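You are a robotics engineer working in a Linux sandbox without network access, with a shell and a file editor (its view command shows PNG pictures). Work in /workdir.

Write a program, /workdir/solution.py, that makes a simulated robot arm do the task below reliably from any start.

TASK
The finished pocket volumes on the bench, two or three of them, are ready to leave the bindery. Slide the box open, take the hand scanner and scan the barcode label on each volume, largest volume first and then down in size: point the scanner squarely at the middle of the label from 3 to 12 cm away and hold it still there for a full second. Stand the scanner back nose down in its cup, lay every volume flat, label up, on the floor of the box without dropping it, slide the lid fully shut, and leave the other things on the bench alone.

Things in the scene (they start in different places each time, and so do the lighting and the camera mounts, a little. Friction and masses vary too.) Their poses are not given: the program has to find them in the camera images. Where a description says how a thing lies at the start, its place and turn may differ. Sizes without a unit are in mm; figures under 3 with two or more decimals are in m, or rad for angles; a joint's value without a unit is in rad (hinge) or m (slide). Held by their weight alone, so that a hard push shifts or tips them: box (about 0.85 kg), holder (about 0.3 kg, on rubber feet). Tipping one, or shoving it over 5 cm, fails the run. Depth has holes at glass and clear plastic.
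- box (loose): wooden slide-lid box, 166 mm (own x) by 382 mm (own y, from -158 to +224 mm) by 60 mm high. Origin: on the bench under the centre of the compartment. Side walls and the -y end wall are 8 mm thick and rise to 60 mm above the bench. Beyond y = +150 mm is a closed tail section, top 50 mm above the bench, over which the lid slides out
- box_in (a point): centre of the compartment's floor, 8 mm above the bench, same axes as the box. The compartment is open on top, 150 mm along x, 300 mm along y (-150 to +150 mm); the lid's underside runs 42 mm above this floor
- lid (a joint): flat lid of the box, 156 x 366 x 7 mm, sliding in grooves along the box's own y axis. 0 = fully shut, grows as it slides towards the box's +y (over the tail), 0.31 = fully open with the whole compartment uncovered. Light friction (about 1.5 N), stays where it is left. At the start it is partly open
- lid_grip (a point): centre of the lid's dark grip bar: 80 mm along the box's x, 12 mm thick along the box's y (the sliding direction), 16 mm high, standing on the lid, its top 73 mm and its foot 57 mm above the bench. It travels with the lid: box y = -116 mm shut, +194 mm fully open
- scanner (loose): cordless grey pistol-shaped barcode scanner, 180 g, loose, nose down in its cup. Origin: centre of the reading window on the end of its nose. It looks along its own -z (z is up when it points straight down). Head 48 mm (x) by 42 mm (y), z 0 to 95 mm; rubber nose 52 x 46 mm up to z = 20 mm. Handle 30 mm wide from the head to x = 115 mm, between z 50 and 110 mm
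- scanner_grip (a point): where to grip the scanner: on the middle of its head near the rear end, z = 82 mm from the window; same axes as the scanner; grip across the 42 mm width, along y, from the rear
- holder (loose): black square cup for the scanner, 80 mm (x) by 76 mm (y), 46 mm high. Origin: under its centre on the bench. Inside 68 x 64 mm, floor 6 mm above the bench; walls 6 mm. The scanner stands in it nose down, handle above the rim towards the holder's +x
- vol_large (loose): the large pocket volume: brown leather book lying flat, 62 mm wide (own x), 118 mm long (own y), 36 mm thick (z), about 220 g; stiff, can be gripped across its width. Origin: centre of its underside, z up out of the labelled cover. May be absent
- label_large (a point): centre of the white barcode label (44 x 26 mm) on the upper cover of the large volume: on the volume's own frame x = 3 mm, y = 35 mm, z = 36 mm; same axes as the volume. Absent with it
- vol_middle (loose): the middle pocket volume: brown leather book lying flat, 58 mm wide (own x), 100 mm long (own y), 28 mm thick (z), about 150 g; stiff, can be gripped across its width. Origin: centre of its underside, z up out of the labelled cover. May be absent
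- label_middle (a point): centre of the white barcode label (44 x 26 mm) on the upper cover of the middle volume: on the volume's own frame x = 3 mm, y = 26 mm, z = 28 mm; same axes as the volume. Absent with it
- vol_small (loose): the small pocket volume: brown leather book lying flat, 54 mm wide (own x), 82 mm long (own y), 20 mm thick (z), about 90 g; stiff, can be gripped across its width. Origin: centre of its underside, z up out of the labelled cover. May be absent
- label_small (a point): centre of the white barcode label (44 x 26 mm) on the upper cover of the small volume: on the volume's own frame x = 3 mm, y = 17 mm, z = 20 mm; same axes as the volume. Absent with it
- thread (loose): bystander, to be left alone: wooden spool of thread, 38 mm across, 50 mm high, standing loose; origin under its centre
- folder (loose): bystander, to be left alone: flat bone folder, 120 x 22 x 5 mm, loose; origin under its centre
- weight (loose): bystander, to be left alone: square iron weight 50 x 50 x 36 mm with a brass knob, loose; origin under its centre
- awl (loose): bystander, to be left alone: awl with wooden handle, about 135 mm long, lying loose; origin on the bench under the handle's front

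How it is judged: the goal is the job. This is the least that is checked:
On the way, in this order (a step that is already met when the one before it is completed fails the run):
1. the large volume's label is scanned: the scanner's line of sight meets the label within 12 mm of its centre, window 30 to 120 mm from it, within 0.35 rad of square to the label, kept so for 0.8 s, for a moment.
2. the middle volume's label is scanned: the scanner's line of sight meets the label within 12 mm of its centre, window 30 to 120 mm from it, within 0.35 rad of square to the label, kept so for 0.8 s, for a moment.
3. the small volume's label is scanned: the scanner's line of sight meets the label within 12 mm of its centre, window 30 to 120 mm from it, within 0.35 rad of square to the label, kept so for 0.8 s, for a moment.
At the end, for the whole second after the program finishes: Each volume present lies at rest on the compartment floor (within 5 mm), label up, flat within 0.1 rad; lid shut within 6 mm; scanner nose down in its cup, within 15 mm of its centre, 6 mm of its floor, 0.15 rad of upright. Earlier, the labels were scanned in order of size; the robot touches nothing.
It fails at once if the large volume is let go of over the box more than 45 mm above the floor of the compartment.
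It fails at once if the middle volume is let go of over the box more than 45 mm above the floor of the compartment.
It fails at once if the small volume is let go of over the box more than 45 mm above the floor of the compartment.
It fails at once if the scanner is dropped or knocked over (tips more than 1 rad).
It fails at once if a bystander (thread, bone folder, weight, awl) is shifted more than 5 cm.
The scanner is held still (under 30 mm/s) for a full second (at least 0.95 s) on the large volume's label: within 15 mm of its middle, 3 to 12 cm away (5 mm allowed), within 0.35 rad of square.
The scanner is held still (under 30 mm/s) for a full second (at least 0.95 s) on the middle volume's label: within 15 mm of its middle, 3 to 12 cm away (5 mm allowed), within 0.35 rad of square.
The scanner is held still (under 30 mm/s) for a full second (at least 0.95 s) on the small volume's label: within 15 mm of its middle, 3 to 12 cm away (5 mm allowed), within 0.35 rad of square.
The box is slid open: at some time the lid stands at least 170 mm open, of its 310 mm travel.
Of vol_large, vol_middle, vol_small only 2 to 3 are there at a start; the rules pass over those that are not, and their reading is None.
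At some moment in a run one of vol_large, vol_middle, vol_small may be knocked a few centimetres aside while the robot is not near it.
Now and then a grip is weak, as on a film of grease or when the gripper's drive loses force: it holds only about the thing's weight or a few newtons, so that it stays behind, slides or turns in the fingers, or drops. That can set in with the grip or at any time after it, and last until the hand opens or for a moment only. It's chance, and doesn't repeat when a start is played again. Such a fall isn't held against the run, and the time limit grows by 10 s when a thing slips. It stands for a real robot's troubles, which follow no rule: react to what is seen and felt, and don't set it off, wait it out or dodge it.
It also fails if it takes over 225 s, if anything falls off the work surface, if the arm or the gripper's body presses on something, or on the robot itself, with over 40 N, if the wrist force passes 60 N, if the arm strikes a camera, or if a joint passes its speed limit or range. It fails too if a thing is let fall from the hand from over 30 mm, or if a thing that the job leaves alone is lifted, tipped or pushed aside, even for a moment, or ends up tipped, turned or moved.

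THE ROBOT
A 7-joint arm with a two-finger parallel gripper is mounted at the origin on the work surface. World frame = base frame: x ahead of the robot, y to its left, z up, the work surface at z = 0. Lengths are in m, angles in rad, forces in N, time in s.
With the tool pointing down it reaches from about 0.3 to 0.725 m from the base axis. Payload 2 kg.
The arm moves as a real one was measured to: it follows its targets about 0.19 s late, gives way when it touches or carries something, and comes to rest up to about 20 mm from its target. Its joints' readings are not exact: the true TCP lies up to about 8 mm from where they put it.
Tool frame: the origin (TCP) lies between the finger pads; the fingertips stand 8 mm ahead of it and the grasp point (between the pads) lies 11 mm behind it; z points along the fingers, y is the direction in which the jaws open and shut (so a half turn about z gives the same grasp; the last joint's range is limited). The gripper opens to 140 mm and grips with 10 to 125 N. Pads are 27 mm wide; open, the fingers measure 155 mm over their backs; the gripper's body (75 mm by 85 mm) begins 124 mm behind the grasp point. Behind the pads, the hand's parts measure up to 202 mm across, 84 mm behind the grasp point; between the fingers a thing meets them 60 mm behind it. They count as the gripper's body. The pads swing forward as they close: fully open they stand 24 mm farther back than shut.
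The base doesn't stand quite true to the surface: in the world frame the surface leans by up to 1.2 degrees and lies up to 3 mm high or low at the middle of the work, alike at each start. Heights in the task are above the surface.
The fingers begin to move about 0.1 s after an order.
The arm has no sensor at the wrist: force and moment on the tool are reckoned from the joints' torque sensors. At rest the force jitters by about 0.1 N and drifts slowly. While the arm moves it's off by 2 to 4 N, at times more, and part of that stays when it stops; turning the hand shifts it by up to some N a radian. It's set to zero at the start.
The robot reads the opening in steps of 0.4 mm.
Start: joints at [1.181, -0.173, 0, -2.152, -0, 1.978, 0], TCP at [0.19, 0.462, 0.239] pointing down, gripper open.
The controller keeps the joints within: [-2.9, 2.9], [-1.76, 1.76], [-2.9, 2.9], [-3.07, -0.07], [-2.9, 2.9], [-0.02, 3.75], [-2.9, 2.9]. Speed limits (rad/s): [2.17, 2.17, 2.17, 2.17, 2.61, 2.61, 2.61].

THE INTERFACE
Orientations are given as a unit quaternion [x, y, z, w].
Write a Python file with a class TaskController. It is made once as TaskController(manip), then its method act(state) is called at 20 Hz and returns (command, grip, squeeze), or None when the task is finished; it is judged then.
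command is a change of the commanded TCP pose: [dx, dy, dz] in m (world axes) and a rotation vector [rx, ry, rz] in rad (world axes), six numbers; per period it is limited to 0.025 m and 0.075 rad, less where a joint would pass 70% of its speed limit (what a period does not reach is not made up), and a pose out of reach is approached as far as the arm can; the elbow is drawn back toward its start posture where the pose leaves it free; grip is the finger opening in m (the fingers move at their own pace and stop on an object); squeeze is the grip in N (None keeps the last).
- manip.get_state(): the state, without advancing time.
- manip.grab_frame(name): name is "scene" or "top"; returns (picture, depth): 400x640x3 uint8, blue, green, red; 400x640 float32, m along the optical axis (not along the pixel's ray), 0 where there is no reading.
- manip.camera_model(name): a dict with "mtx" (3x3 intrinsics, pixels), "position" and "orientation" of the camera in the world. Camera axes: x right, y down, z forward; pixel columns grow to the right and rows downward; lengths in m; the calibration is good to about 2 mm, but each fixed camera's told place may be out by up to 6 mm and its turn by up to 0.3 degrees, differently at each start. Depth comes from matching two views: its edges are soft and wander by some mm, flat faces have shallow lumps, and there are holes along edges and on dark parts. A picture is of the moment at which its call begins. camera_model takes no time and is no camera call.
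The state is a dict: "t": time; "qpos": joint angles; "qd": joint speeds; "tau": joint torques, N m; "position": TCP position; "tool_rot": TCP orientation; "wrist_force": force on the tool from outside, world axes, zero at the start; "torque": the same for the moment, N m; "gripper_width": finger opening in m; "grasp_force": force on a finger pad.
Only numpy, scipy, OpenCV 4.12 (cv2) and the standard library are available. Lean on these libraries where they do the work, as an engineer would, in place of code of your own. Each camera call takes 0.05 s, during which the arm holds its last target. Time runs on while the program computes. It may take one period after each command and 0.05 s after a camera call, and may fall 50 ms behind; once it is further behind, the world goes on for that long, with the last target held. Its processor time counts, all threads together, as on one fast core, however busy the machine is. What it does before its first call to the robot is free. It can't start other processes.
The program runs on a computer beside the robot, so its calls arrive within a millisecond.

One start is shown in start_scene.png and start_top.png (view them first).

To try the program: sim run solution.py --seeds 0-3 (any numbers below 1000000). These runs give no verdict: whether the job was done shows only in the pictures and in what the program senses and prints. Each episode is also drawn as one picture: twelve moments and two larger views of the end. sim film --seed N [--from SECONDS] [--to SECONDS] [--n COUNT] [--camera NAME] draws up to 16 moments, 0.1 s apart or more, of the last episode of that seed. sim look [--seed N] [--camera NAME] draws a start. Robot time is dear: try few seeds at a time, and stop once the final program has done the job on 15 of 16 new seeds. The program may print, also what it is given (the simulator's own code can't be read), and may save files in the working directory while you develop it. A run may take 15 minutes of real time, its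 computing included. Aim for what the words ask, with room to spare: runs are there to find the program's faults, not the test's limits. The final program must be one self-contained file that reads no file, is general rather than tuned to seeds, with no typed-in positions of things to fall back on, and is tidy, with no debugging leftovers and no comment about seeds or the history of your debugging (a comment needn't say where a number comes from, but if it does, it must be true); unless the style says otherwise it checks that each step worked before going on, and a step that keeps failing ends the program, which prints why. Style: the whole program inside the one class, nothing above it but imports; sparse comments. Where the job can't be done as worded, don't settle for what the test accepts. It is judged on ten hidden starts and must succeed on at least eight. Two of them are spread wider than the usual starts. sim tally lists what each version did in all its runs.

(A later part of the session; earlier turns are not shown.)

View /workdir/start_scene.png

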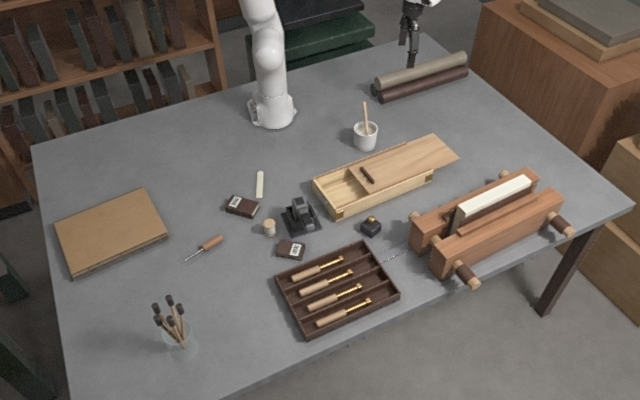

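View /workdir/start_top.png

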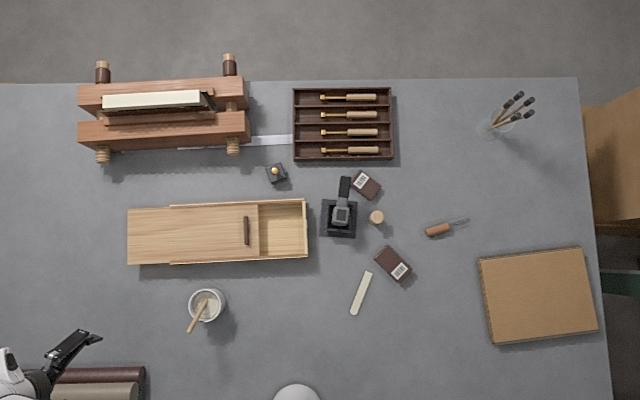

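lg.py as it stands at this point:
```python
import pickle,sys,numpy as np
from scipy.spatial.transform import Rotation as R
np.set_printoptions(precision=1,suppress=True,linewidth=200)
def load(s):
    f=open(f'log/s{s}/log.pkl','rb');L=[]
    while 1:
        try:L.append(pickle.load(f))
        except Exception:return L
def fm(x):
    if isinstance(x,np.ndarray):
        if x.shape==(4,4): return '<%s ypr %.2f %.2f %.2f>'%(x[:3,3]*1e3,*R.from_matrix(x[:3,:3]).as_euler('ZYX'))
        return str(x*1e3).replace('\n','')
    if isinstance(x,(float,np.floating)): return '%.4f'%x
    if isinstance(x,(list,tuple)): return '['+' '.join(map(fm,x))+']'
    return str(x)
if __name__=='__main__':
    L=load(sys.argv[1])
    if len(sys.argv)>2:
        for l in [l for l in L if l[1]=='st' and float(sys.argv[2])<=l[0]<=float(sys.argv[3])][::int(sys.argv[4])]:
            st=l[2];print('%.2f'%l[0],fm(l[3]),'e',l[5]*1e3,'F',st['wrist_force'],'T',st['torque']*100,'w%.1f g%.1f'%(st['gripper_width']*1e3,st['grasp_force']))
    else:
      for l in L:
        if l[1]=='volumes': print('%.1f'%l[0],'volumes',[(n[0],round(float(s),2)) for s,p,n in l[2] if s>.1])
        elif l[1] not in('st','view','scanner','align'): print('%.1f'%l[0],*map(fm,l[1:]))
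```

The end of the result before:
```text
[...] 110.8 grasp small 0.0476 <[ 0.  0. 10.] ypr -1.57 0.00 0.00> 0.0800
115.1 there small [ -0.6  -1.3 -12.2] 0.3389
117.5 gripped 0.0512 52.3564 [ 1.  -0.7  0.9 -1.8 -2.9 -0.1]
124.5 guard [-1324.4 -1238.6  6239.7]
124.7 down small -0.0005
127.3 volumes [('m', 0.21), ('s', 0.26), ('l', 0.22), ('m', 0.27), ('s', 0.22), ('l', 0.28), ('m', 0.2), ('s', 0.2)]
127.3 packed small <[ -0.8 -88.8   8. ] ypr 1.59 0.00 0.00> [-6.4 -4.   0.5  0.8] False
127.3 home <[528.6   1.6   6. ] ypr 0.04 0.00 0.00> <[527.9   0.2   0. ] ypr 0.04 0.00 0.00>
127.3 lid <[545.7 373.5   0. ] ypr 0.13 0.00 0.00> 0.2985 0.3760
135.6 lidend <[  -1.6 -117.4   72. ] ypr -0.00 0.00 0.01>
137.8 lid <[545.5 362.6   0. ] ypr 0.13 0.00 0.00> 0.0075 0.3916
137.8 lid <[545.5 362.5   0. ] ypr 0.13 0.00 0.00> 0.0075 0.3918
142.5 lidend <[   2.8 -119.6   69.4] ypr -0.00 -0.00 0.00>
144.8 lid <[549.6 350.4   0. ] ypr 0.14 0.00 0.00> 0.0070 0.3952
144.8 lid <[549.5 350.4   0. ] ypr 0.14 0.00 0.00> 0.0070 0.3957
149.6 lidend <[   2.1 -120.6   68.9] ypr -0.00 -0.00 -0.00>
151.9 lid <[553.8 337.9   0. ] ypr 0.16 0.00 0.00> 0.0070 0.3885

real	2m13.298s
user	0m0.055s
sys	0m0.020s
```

```bash
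cd /workdir; python3 lg.py 0 10.5 15 2; python3 lg.py 0 27 31 3; python3 lg.py 1 131 136 3; sim film --seed 0 --from 10.5 --to 31 --n 16
```

View /workdir/pics/film_23_1.png

View /workdir/pics/film_23_0.png

```text
10.51 <[460.9 194.  104.3] ypr -0.11 0.00 -0.00> e [-1.6 -0.6  0.8  4.2 -5.4 -7.6] F [ 2.1 -2.3 -0.7] T [-36.8 -20.6 -15.2] w35.9 g0.0
10.61 <[460.5 194.9 104.4] ypr -0.11 0.01 -0.00> e [-1.2 -1.5  0.6  3.4 -5.7 -8.3] F [ 3.5 -3.7  0.1] T [-54.1 -48.8 -22.1] w35.9 g0.0
10.71 <[460.5 195.2 104.4] ypr -0.11 0.01 -0.00> e [-1.2 -1.8 -0.2  2.8 -5.7 -8. ] F [ 3.2 -4.1  0.6] T [-62.5 -44.4 -21.5] w35.9 g0.0
10.81 <[461.2 195.  103.7] ypr -0.11 0.00 -0.00> e [-1.9 -1.6 -2.6  1.  -3.  -6.2] F [ 2.7 -3.5  1.4] T [-50.  -33.6 -18. ] w35.9 g0.0
10.91 <[461.4 194.4  99.7] ypr -0.12 -0.00 0.00> e [-2.1 -1.  -4.7 -1.3  0.6 -3.5] F [ 3.9 -2.9 -0.5] T [-50.  -46.3 -21.2] w35.9 g0.0
11.01 <[460.3 193.5  91.7] ypr -0.12 -0.00 0.00> e [-1.  -0.1 -4.5 -1.8  1.5 -1.4] F [ 2.9 -3.9 -0.7] T [-65.4 -33.2 -20.2] w35.9 g0.0
11.11 <[458.6 192.8  81.6] ypr -0.12 0.00 0.00> e [ 0.7  0.6 -2.  -0.3 -0.4 -0.6] F [ 1.7 -4.5 -1.4] T [-76.7 -15.8 -17.5] w35.9 g0.0
11.21 <[457.5 192.7  72.8] ypr -0.12 0.00 -0.00> e [ 1.8  0.7  1.3  2.  -3.5 -0.8] F [ 2.7 -3.4 -0.9] T [-54.1 -32.1 -20.8] w35.9 g0.0
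11.31 <[457.5 193.   67.9] ypr -0.12 0.00 -0.00> e [ 1.7  0.4  3.6  3.2 -4.9 -1.1] F [ 2.5 -2.9 -1.6] T [-47.5 -28.7 -16.8] w26.0 g0.0
11.41 <[458.2 193.9  67.2] ypr -0.12 0.00 -0.00> e [ 1.1 -0.6  3.8  1.5 -3.2 -0.8] F [ 2.3 -2.9 -0.6] T [-45.3 -21.7 -15.8] w16.2 g0.0
11.51 <[458.8 194.   67.4] ypr -0.12 0.00 -0.00> e [ 0.5 -0.4  3.6  0.7 -1.7 -0.3] F [ 2.4 -3.3 -1.7] T [-56.5 -23.4 -15.9] w16.2 g0.0
11.61 <[459.4 195.   68. ] ypr -0.12 0.00 -0.00> e [ 0.2  0.7  3.  -0.  -0.3 -1.6] F [ 1.6 -3.6 -0.3] T [-52.8 -14.9 -13.9] w16.2 g0.0
11.71 <[460.1 199.3  69.6] ypr -0.11 -0.00 0.00> e [ 0.2  2.1  1.4 -2.3  3.1 -8.1] F [ 5.  -6.6 -3.3] T [-156.2  -64.8  -33.9] w16.2 g1.2
11.81 <[460.6 206.3  71.1] ypr -0.11 -0.01 0.00> e [  0.9   5.1  -0.1  -4.2   6.7 -12.7] F [ 2.3 -7.  -3.4] T [-152.5  -17.8  -23. ] w16.2 g1.0
11.91 <[462.2 218.2  72.2] ypr -0.11 -0.01 0.01> e [  0.9   6.7  -1.2  -6.5  11.1 -10.2] F [ 3.  -5.9 -2.5] T [-128.7  -31.5  -24.5] w16.2 g1.0
12.01 <[464.1 234.8  72.8] ypr -0.11 -0.01 0.01> e [ 0.8  5.8 -1.8 -7.3 12.1 -6.2] F [ 1.9 -7.8 -2.7] T [-161.5  -12.   -22.3] w16.2 g1.0
12.11 <[466.  255.1  72.9] ypr -0.12 -0.01 0.01> e [ 1.1  2.8 -1.9 -6.7  9.5 -4.6] F [ 3.5 -4.7  0.5] T [-101.   -42.5  -21.7] w16.2 g1.0
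12.21 <[468.  276.4  73. ] ypr -0.12 -0.01 0.01> e [ 1.1 -1.  -2.  -6.1  6.3 -4.4] F [ 2.7 -5.8 -0.9] T [-132.   -28.   -21.6] w16.2 g0.9
12.31 <[470.4 296.   73. ] ypr -0.12 -0.00 0.01> e [ 0.8 -3.6 -2.  -6.1  3.7 -3.8] F [ 2.9 -4.   0.3] T [-102.8  -29.2  -19.7] w16.2 g0.9
12.41 <[473.  311.7  73. ] ypr -0.12 -0.00 0.01> e [ 0.  -4.  -2.  -6.   1.4 -2.1] F [ 2.1 -4.8 -1.6] T [-129.6   -9.   -18.8] w16.2 g0.9
12.51 <[475.1 323.1  72.7] ypr -0.12 0.00 0.00> e [-0.5 -2.5 -1.7 -5.2 -1.2  0.1] F [ 2.6 -4.5  0.7] T [-116.4  -11.5  -21.1] w16.2 g1.0
12.61 <[476.5 330.7  71.8] ypr -0.12 0.00 0.00> e [-0.8 -1.  -0.8 -4.1 -3.5  1.7] F [ 2.6 -5.5  0.5] T [-127.4  -15.7  -22.4] w16.2 g0.9
12.71 <[477.7 335.3  70.6] ypr -0.12 0.00 0.00> e [-1.4 -0.6  0.4 -3.9 -4.1  2.6] F [ 3.1 -4.5  1.1] T [-104.3  -25.   -20.2] w16.2 g0.8
12.81 <[478.3 337.5  69.7] ypr -0.12 0.00 0.00> e [-1.9 -1.   1.3 -3.9 -4.   3. ] F [ 3.8 -3.8  0.1] T [-97.2 -35.5 -21.7] w16.2 g0.8
12.91 <[478.5 339.1  69.7] ypr -0.12 0.00 0.00> e [-1.8 -1.1  1.3 -4.1 -3.8  3.3] F [ 2.7 -6.7 -0.6] T [-136.7  -36.   -18.7] w16.2 g0.8
13.01 <[478.7 341.   69.8] ypr -0.12 0.00 0.00> e [-1.7 -0.5  1.2 -4.4 -2.9  3.3] F [ 4.7 -6.1 -0.1] T [-125.1  -71.1  -24.7] w16.2 g0.8
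13.11 <[478.9 343.4  69.8] ypr -0.12 0.00 0.00> e [-1.5  0.3  1.2 -3.7 -1.4  2.5] F [ 3.3 -5.5 -1.5] T [-122.7  -54.5  -16.4] w16.2 g0.8
13.21 <[479.  346.4  69.8] ypr -0.12 0.00 0.00> e [-1.2  0.7  1.2 -2.3 -0.1  1.5] F [ 3.6 -7.1 -2.3] T [-152.3  -57.9  -20.7] w16.2 g0.8
13.31 <[478.8 349.7  69.9] ypr -0.12 0.00 0.00> e [-0.6  0.3  1.1 -1.3 -0.1  0.7] F [ 1.8 -6.5 -2. ] T [-139.6  -26.4  -12.8] w16.2 g0.8
13.41 <[478.4 352.3  69.9] ypr -0.12 0.00 0.00> e [-0.1 -0.6  1.1 -0.8 -0.7  0.1] F [ 0.9 -3.9 -1.2] T [-87.5 -12.6  -4.5] w16.2 g0.8
13.51 <[478.4 353.4  69.9] ypr -0.12 0.00 0.00> e [-0.  -1.2  1.1 -0.5 -1.1 -0.1] F [ 1.4 -4.1 -1.3] T [-93.5 -19.1  -6.5] w16.2 g0.7
13.61 <[478.4 353.5  70. ] ypr -0.12 0.00 0.00> e [-0.  -1.2  1.  -0.2 -1.5 -0.1] F [ 1.8 -4.3 -1.3] T [-95.2 -22.8 -11.2] w16.2 g0.7
13.71 <[478.4 353.5  70. ] ypr -0.12 0.00 -0.00> e [ 0.  -1.3  1.  -0.1 -1.5 -0.1] F [ 2.  -5.  -1.7] T [-100.3  -20.6  -13.7] w16.2 g0.6
13.81 <[478.4 353.5  70. ] ypr -0.12 0.00 -0.00> e [-0.  -1.3  1.  -0.1 -1.5 -0.1] F [ 2.1 -4.8 -1.6] T [-101.7  -29.9  -15.8] w16.2 g0.6
13.91 <[478.4 353.5  70. ] ypr -0.12 0.00 -0.00> e [-0.  -1.2  1.  -0.1 -1.6 -0. ] F [ 2.  -4.6 -1.3] T [-94.  -21.5 -12.9] w16.2 g0.6
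14.01 <[478.4 353.4  70. ] ypr -0.12 0.00 -0.00> e [-0.  -1.2  1.  -0.1 -1.5 -0. ] F [ 1.7 -4.4 -1.5] T [-94.9 -20.8 -12.3] w16.2 g0.6
14.11 <[478.5 353.7  70.2] ypr -0.12 0.00 0.00> e [-0.2 -1.5  0.8 -0.4 -1.1 -0.2] F [ 1.6 -3.9 -0.4] T [-64.9 -15.3 -13.6] w26.0 g0.0
14.21 <[479.2 354.8  71.1] ypr -0.12 -0.00 0.00> e [-0.8 -2.6 -0.1 -1.7  0.6 -0.4] F [ 2.2 -3.8 -1. ] T [-63.6 -22.1 -17.6] w35.9 g0.0
14.31 <[479.7 355.7  71.8] ypr -0.12 -0.00 0.00> e [-1.3 -3.4 -0.8 -2.6  1.9 -0.8] F [ 1.7 -3.7 -0.8] T [-61.3 -13.3 -14.4] w35.9 g0.0
14.41 <[479.7 356.   72. ] ypr -0.12 -0.00 0.00> e [-1.4 -3.8 -1.  -2.9  2.2 -0.9] F [ 2.4 -4.7 -0.8] T [-80.2 -28.3 -20.1] w35.9 g0.0
14.51 <[479.7 356.   72. ] ypr -0.12 -0.00 0.00> e [-1.4 -3.8 -0.9 -2.9  2.3 -0.9] F [ 2.4 -4.7 -0.7] T [-81.8 -24.5 -19.7] w35.9 g0.0
14.61 <[479.8 356.   72.3] ypr -0.12 -0.00 0.00> e [-1.4 -3.8  0.1 -2.7  2.  -0.9] F [ 3.  -5.4 -1.6] T [-91.4 -36.3 -23.4] w35.9 g0.0
14.71 <[479.9 356.   74.7] ypr -0.12 0.00 0.00> e [-1.6 -3.8  3.  -0.8 -0.3 -0.8] F [ 0.9 -3.7 -2.4] T [-64.3   2.6 -11.4] w35.9 g0.0
14.81 <[480.3 355.9  82. ] ypr -0.12 0.00 -0.00> e [-2.  -3.7  5.5  1.1 -2.2 -0.5] F [ 2.6 -3.4  0.4] T [-49.4 -28.7 -16.6] w35.9 g0.0
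14.91 <[480.3 355.3  94.5] ypr -0.12 0.00 -0.00> e [-2.9 -4.3  5.1  1.5 -1.7  0.1] F [ 2.8 -4.2 -3.1] T [-81.8 -30.8 -19.5] w35.9 g0.0
27.00 <[481.7 377.3 105.9] ypr -0.11 -0.00 -0.00> e [-0.6 -0.3 -0.9  0.5  0.7  0.1] F [ 2.5 -1.7 -0.3] T [-28.6 -31.3 -15.3] w35.9 g0.0
27.15 <[481.4 376.6 105.9] ypr -0.11 -0.00 -0.00> e [-0.4  0.3 -1.7  0.2  2.   0.4] F [ 4.6 -3.2 -1.3] T [-56.3 -61.3 -26.6] w35.9 g0.0
27.30 <[480.1 375.4 101.4] ypr -0.11 -0.00 0.00> e [ 1.   1.5 -3.1 -0.4  3.3  0.4] F [ 3.4 -4.  -2.2] T [-73.5 -37.9 -22.9] w35.9 g0.0
27.45 <[478.3 374.2  91.9] ypr -0.11 -0.00 0.00> e [ 2.7  2.7 -4.7 -0.6  3.3  0.2] F [ 2.9 -2.8  0.2] T [-38.6 -38.6 -18.7] w35.9 g0.0
27.60 <[478.7 375.5  81.3] ypr -0.11 -0.00 0.00> e [ 2.3  1.4 -4.9 -2.   3.  -0. ] F [-2.6 -2.1  5.1] T [-38.8 134.7  -9.2] w35.9 g2.4
27.75 <[479.5 379.2  81.8] ypr -0.11 -0.01 0.01> e [  1.5  -2.3 -10.3  -6.4   8.8  -3.2] F [-0.8 -2.2  9.3] T [ 27.8  79.4 -10.5] w26.0 g4.3
27.90 <[479.6 381.2  82.1] ypr -0.11 -0.01 0.01> e [  1.4  -4.2 -11.1  -8.4  11.5  -3.5] F [-2.4 -1.4 11.7] T [ 17.8 117.3  -9. ] w16.2 g6.2
28.05 <[479.7 382.   82. ] ypr -0.11 -0.01 0.01> e [  1.7  -1.6 -11.   -8.5  11.6  -2.4] F [-3.3 -4.7 15.3] T [-73.1 166.1 -12. ] w16.2 g8.2
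28.20 <[480.6 389.7  82. ] ypr -0.11 -0.01 0.01> e [  2.2   3.5 -11.   -8.   10.3  -0.6] F [-3.5 -5.9 15.9] T [-103.8  165.4  -12.5] w16.2 g9.0
28.35 <[482.5 405.4  81.9] ypr -0.11 -0.01 0.01> e [  1.8   2.  -10.9  -7.5   8.5  -1.3] F [-2.3 -4.4 20.3] T [-69.1 156.3 -18.8] w16.2 g10.8
28.50 <[484.2 418.   81.8] ypr -0.11 -0.01 0.01> e [  0.8  -5.1 -10.8  -7.6   7.7  -3.1] F [-5.1 -4.1 25.4] T [-42.3 226.3 -12.9] w16.2 g12.6
28.65 <[484.9 422.8  81.7] ypr -0.11 -0.00 0.01> e [  0.4  -7.4 -10.7  -5.7   5.2  -3.1] F [-3.9 -2.1 28.2] T [  3.3 235.5 -19.2] w16.2 g14.1
28.80 <[485.1 424.4  81.6] ypr -0.11 -0.00 0.00> e [  0.7  -4.2 -10.6  -4.6   2.4  -2. ] F [-7.6 -2.2 29.8] T [ -1.  313.7  -5.3] w16.2 g15.4
28.95 <[485.4 427.3  81.4] ypr -0.11 -0.00 0.01> e [  1.   -2.2 -10.4  -5.9   1.3  -1.1] F [-7.9 -5.2 32.7] T [-46.8 328.9  -9.8] w16.2 g16.6
29.10 <[485.8 431.3  81.3] ypr -0.11 -0.00 0.01> e [  0.8  -3.2 -10.3  -7.3   1.8  -0.7] F [-7.5 -9.1 37.9] T [-191.   287.3  -14.8] w16.2 g19.4
29.25 <[485.9 431.   81.2] ypr -0.11 0.00 0.00> e [  0.8  -2.4 -10.2  -4.6  -1.    0.2] F [-9.9 -6.4 38.2] T [-93.8 382.3  -6.9] w16.2 g19.7
29.40 <[485.9 431.   81.1] ypr -0.11 0.00 0.00> e [  0.8  -2.4 -10.1  -4.3  -1.4   0.1] F [-10.3  -6.6  40.7] T [-95.  405.3  -6.3] w16.2 g21.0
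29.55 <[485.9 430.9  81. ] ypr -0.11 0.00 0.00> e [  0.8  -2.3 -10.   -4.1  -1.5   0.3] F [-11.3  -6.2  43.1] T [-83.2 433.5  -3.5] w16.2 g22.2
29.70 <[485.9 430.9  80.9] ypr -0.11 0.00 0.00> e [ 0.8 -2.3 -9.9 -3.8 -1.4  0.4] F [-11.3  -6.5  45.1] T [-90.1 446.6  -5.9] w16.2 g23.5
29.85 <[489.6 424.3  80.2] ypr -0.12 0.00 -0.00> e [-2.9  4.3 -9.2  4.4 -0.6  7.7] F [-8.8 -5.1 45.8] T [ 29.1 388.8  -0.6] w35.5 g23.9
30.00 <[491.7 424.3  80.1] ypr -0.12 -0.00 -0.00> e [-4.9  4.3 -9.1  2.8  0.8 11. ] F [-11.8  -7.7  47. ] T [-126.7  423.6    3.4] w35.9 g23.9
30.15 <[491.7 424.3  80.1] ypr -0.12 -0.00 -0.00> e [-4.9  4.3 -9.1  2.8  0.8 11. ] F [-11.4  -8.2  47.5] T [-132.9  414.5    2.6] w35.9 g23.8
30.30 <[491.6 424.4  80.1] ypr -0.12 -0.00 -0.00> e [-4.9  4.2 -7.6  2.8  0.8 10.9] F [-10.3  -8.8  47.2] T [-159.1  382.8   -2. ] w35.9 g23.7
30.45 <[491.5 424.5  80.4] ypr -0.12 -0.00 -0.00> e [-4.8  4.1  2.2  2.7  1.  10.6] F [-7.  -8.6 39.3] T [-167.   285.5   -9.8] w35.9 g20.0
30.60 <[491.5 424.5  81. ] ypr -0.12 -0.00 -0.00> e [-5.5  3.  19.8  3.2  1.2 10.4] F [-2.2 -6.  26.5] T [-94.9 133.8 -18.8] w35.9 g13.2
30.75 <[491.  422.5  81.5] ypr -0.12 -0.00 -0.00> e [-10.4  -4.   35.8   4.1   1.4  11.8] F [ 3.5  0.6 11. ] T [ 67.5 -95.3 -14.9] w35.9 g5.2
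131.03 <[521.5 554.  105.6] ypr 0.13 -0.00 -0.00> e [-0.3  0.4 -0.7  3.6  1.   6.4] F [-2.5  1.3 -0.7] T [ 7.3 25.4  8. ] w35.9 g0.0
131.18 <[521.6 553.3 103.9] ypr 0.13 -0.00 -0.00> e [-0.4  1.  -0.9  2.1  1.1  9.1] F [-1.2  0.1  0.4] T [ 5.3 14.  -0.7] w35.9 g0.0
131.33 <[520.7 552.9  96.9] ypr 0.12 -0.00 -0.00> e [ 0.6  1.5 -1.9  1.7  1.1  9.5] F [-3.6  1.7 -0.4] T [ 9.5 24.   9.4] w35.9 g0.0
131.48 <[518.8 551.7  86.5] ypr 0.13 0.00 -0.00> e [ 2.5  2.6 -3.3  3.2 -0.2  6.2] F [-1.8  2.   0.5] T [ 7.9 15.3 13.8] w35.9 g0.0
131.63 <[518.5 551.4  76.1] ypr 0.13 0.00 -0.00> e [ 2.8  2.9 -2.   3.7 -1.4  3.1] F [-2.8  1.4  0.2] T [ 7.3 13.8  8.9] w35.9 g0.0
131.78 <[519.1 553.4  70.7] ypr 0.13 0.00 0.00> e [ 2.2  0.9  0.4 -1.8 -2.   2.4] F [-3.7  1.4  0.7] T [37.3 26.  -3.2] w16.5 g0.4
131.93 <[519.1 553.8  70.4] ypr 0.13 0.00 0.00> e [ 2.2  0.4  0.6 -1.8 -1.2  1.2] F [-3.6  1.5  0.4] T [31.  33.4 -0.5] w16.2 g0.4
132.08 <[519.2 553.6  70.3] ypr 0.13 0.00 0.00> e [ 2.4 -1.7  0.7 -3.  -2.3  0.3] F [-5.9  1.3  1.1] T [51.1 73.8 -6. ] w16.2 g0.8
132.23 <[521.4 551.6  69.8] ypr 0.14 0.00 0.00> e [ 1.2 -7.1  1.2 -4.4 -2.7 -1.1] F [-4.9  3.6  1.9] T [67.8 75.4 10.1] w16.2 g0.9
132.38 <[526.6 542.4  68.1] ypr 0.14 -0.00 0.00> e [ -2.3 -10.5   2.9  -3.4   3.4  -2.2] F [-4.8  4.9  1.2] T [84.  89.8 15.9] w16.2 g1.1
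132.53 <[530.3 523.4  67.9] ypr 0.14 -0.00 0.00> e [-3.6 -8.6  3.1 -1.6  1.  -1.4] F [-5.2  4.1 -0.9] T [ 88.9 107.8   8.4] w16.2 g1.3
132.68 <[533.5 497.3  67.9] ypr 0.13 0.00 -0.00> e [-4.1 -3.1  3.1  1.2 -3.4  0.4] F [-4.7  3.1 -3.1] T [ 85.7 103.2   1.9] w16.2 g1.3
132.83 <[536.8 469.8  68.1] ypr 0.13 0.00 -0.00> e [-4.3  1.1  2.9  3.  -2.4  1.4] F [-4.3  4.4 -3.6] T [89.2 73.5 13.6] w16.2 g1.3
132.98 <[540.  444.   69.1] ypr 0.13 -0.00 -0.00> e [-4.1  1.7  1.9  2.6  2.3  1. ] F [-3.7  4.5 -2.7] T [91.1 31.  11.4] w16.2 g1.2
133.13 <[542.7 418.6  70.9] ypr 0.13 -0.00 -0.00> e [-3.2  0.9  0.1  1.2  4.5  0.5] F [-2.7  3.2 -3.7] T [93.7 21.2 -2.4] w16.2 g1.3
133.28 <[545.4 392.   71.9] ypr 0.13 -0.00 -0.00> e [-2.3  1.  -0.9  0.3  3.5  0.6] F [-1.5  4.7 -3.5] T [100.7   1.4  12. ] w16.2 g1.3
133.43 <[548.6 365.2  72. ] ypr 0.13 -0.00 -0.00> e [-2.   1.9 -1.  -0.1  2.6  1. ] F [-2.7  4.8 -3.2] T [98.5 -4.6 11.3] w16.2 g1.2
133.58 <[551.6 340.5  72.1] ypr 0.13 -0.00 -0.00> e [-1.7  2.2 -1.1 -0.2  2.6  0.9] F [ 0.5  4.  -0. ] T [ 90.6 -52.7  10. ] w16.2 g1.2
133.73 <[553.3 318.9  72.2] ypr 0.13 -0.00 -0.00> e [-0.5  1.7 -1.2  0.1  1.4  0.3] F [-0.8  4.8 -1.7] T [ 87.8 -29.6  15.9] w16.2 g1.1
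133.88 <[554.2 300.5  72.2] ypr 0.13 0.00 -0.00> e [ 1.2  1.1 -1.2  0.5 -0.7 -0.3] F [-1.1  3.4 -0.3] T [ 80.  -35.7   5.1] w16.2 g1.0
134.03 <[555.7 285.7  72.2] ypr 0.13 0.00 -0.00> e [ 1.8  0.7 -1.2  0.2 -1.  -0.6] F [-0.1  5.  -0.4] T [ 79.5 -33.8  22.8] w16.2 g1.0
134.18 <[556.9 275.2  72.2] ypr 0.13 0.00 -0.00> e [ 2.   0.9 -1.2  0.2 -1.4 -0.6] F [-1.7  2.8  0.3] T [ 65.2 -26.9   5.3] w16.2 g0.9
134.33 <[557.5 270.4  72.2] ypr 0.13 0.00 0.00> e [ 2.1  0.8 -1.2  0.2 -1.5 -0.5] F [-1.3  3.  -1.3] T [60.4 -8.5  7.9] w16.2 g0.8
134.48 <[557.6 269.8  72.1] ypr 0.14 0.00 0.00> e [ 2.2 -0.2 -1.1  0.1 -1.2 -1.1] F [-2.6  3.3 -0.7] T [67.3  4.6  5.9] w16.2 g0.8
134.63 <[557.9 267.9  72.1] ypr 0.14 0.00 0.00> e [ 2.3 -1.6 -1.1  0.2 -1.7 -1.8] F [-2.8  3.2  0.6] T [69.9 28.   3.9] w16.2 g0.9
134.78 <[558.7 262.4  72.1] ypr 0.14 0.00 0.00> e [ 2.2 -1.2 -1.1  0.3 -3.2 -1.2] F [-2.1  2.4  2.8] T [65.9 25.7  0.9] w16.2 g0.9
134.93 <[559.6 257.4  72.1] ypr 0.13 0.00 0.00> e [ 1.9 -0.6 -1.1 -2.5 -4.2  1. ] F [-4.8  5.6 -0.3] T [139.6  64.5   9.9] w16.2 g2.0
135.08 <[559.8 257.1  72. ] ypr 0.13 0.00 0.01> e [ 2.  -2.3 -1.  -4.7 -3.5  1.1] F [-5.6  5.   1.3] T [120.9  72.7   9.8] w16.2 g1.7
135.23 <[559.8 257.1  72. ] ypr 0.13 0.00 0.01> e [ 2.  -2.5 -1.  -4.9 -3.2  1. ] F [-5.8  3.7  1. ] T [118.6  76.1  -1.5] w16.2 g1.7
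135.38 <[559.8 257.1  72. ] ypr 0.13 0.00 0.01> e [ 2.  -2.5 -1.  -4.9 -3.1  1. ] F [-5.7  3.6  1. ] T [125.6  86.   -5.5] w16.2 g1.8
135.53 <[559.8 257.   72. ] ypr 0.13 0.00 0.01> e [ 2.  -2.4 -1.  -4.9 -3.1  1.1] F [-5.9  3.9  1.6] T [136.8  93.9  -4.8] w16.2 g2.0
135.68 <[559.9 256.9  71.9] ypr 0.13 0.00 0.01> e [ 1.9 -2.3 -0.9 -5.  -2.9  1.3] F [-4.2  3.7  1.7] T [136.   91.3  -4.9] w16.2 g2.0
135.83 <[560.7 251.4  70.2] ypr 0.13 0.00 0.00> e [ 1.1  3.1  0.8 -3.7 -4.5  3.8] F [-1.7  0.9 -2.5] T [ 6.8 36.6  6. ] w35.9 g0.0
135.98 <[561.6 247.1  69.1] ypr 0.13 0.00 0.00> e [ 0.2  7.5  1.9 -3.3 -5.2  6.1] F [-3.3  3.5  0. ] T [46.4 41.3 17.3] w35.9 g0.6
picture: /workdir/pics/part_0_0.png
```

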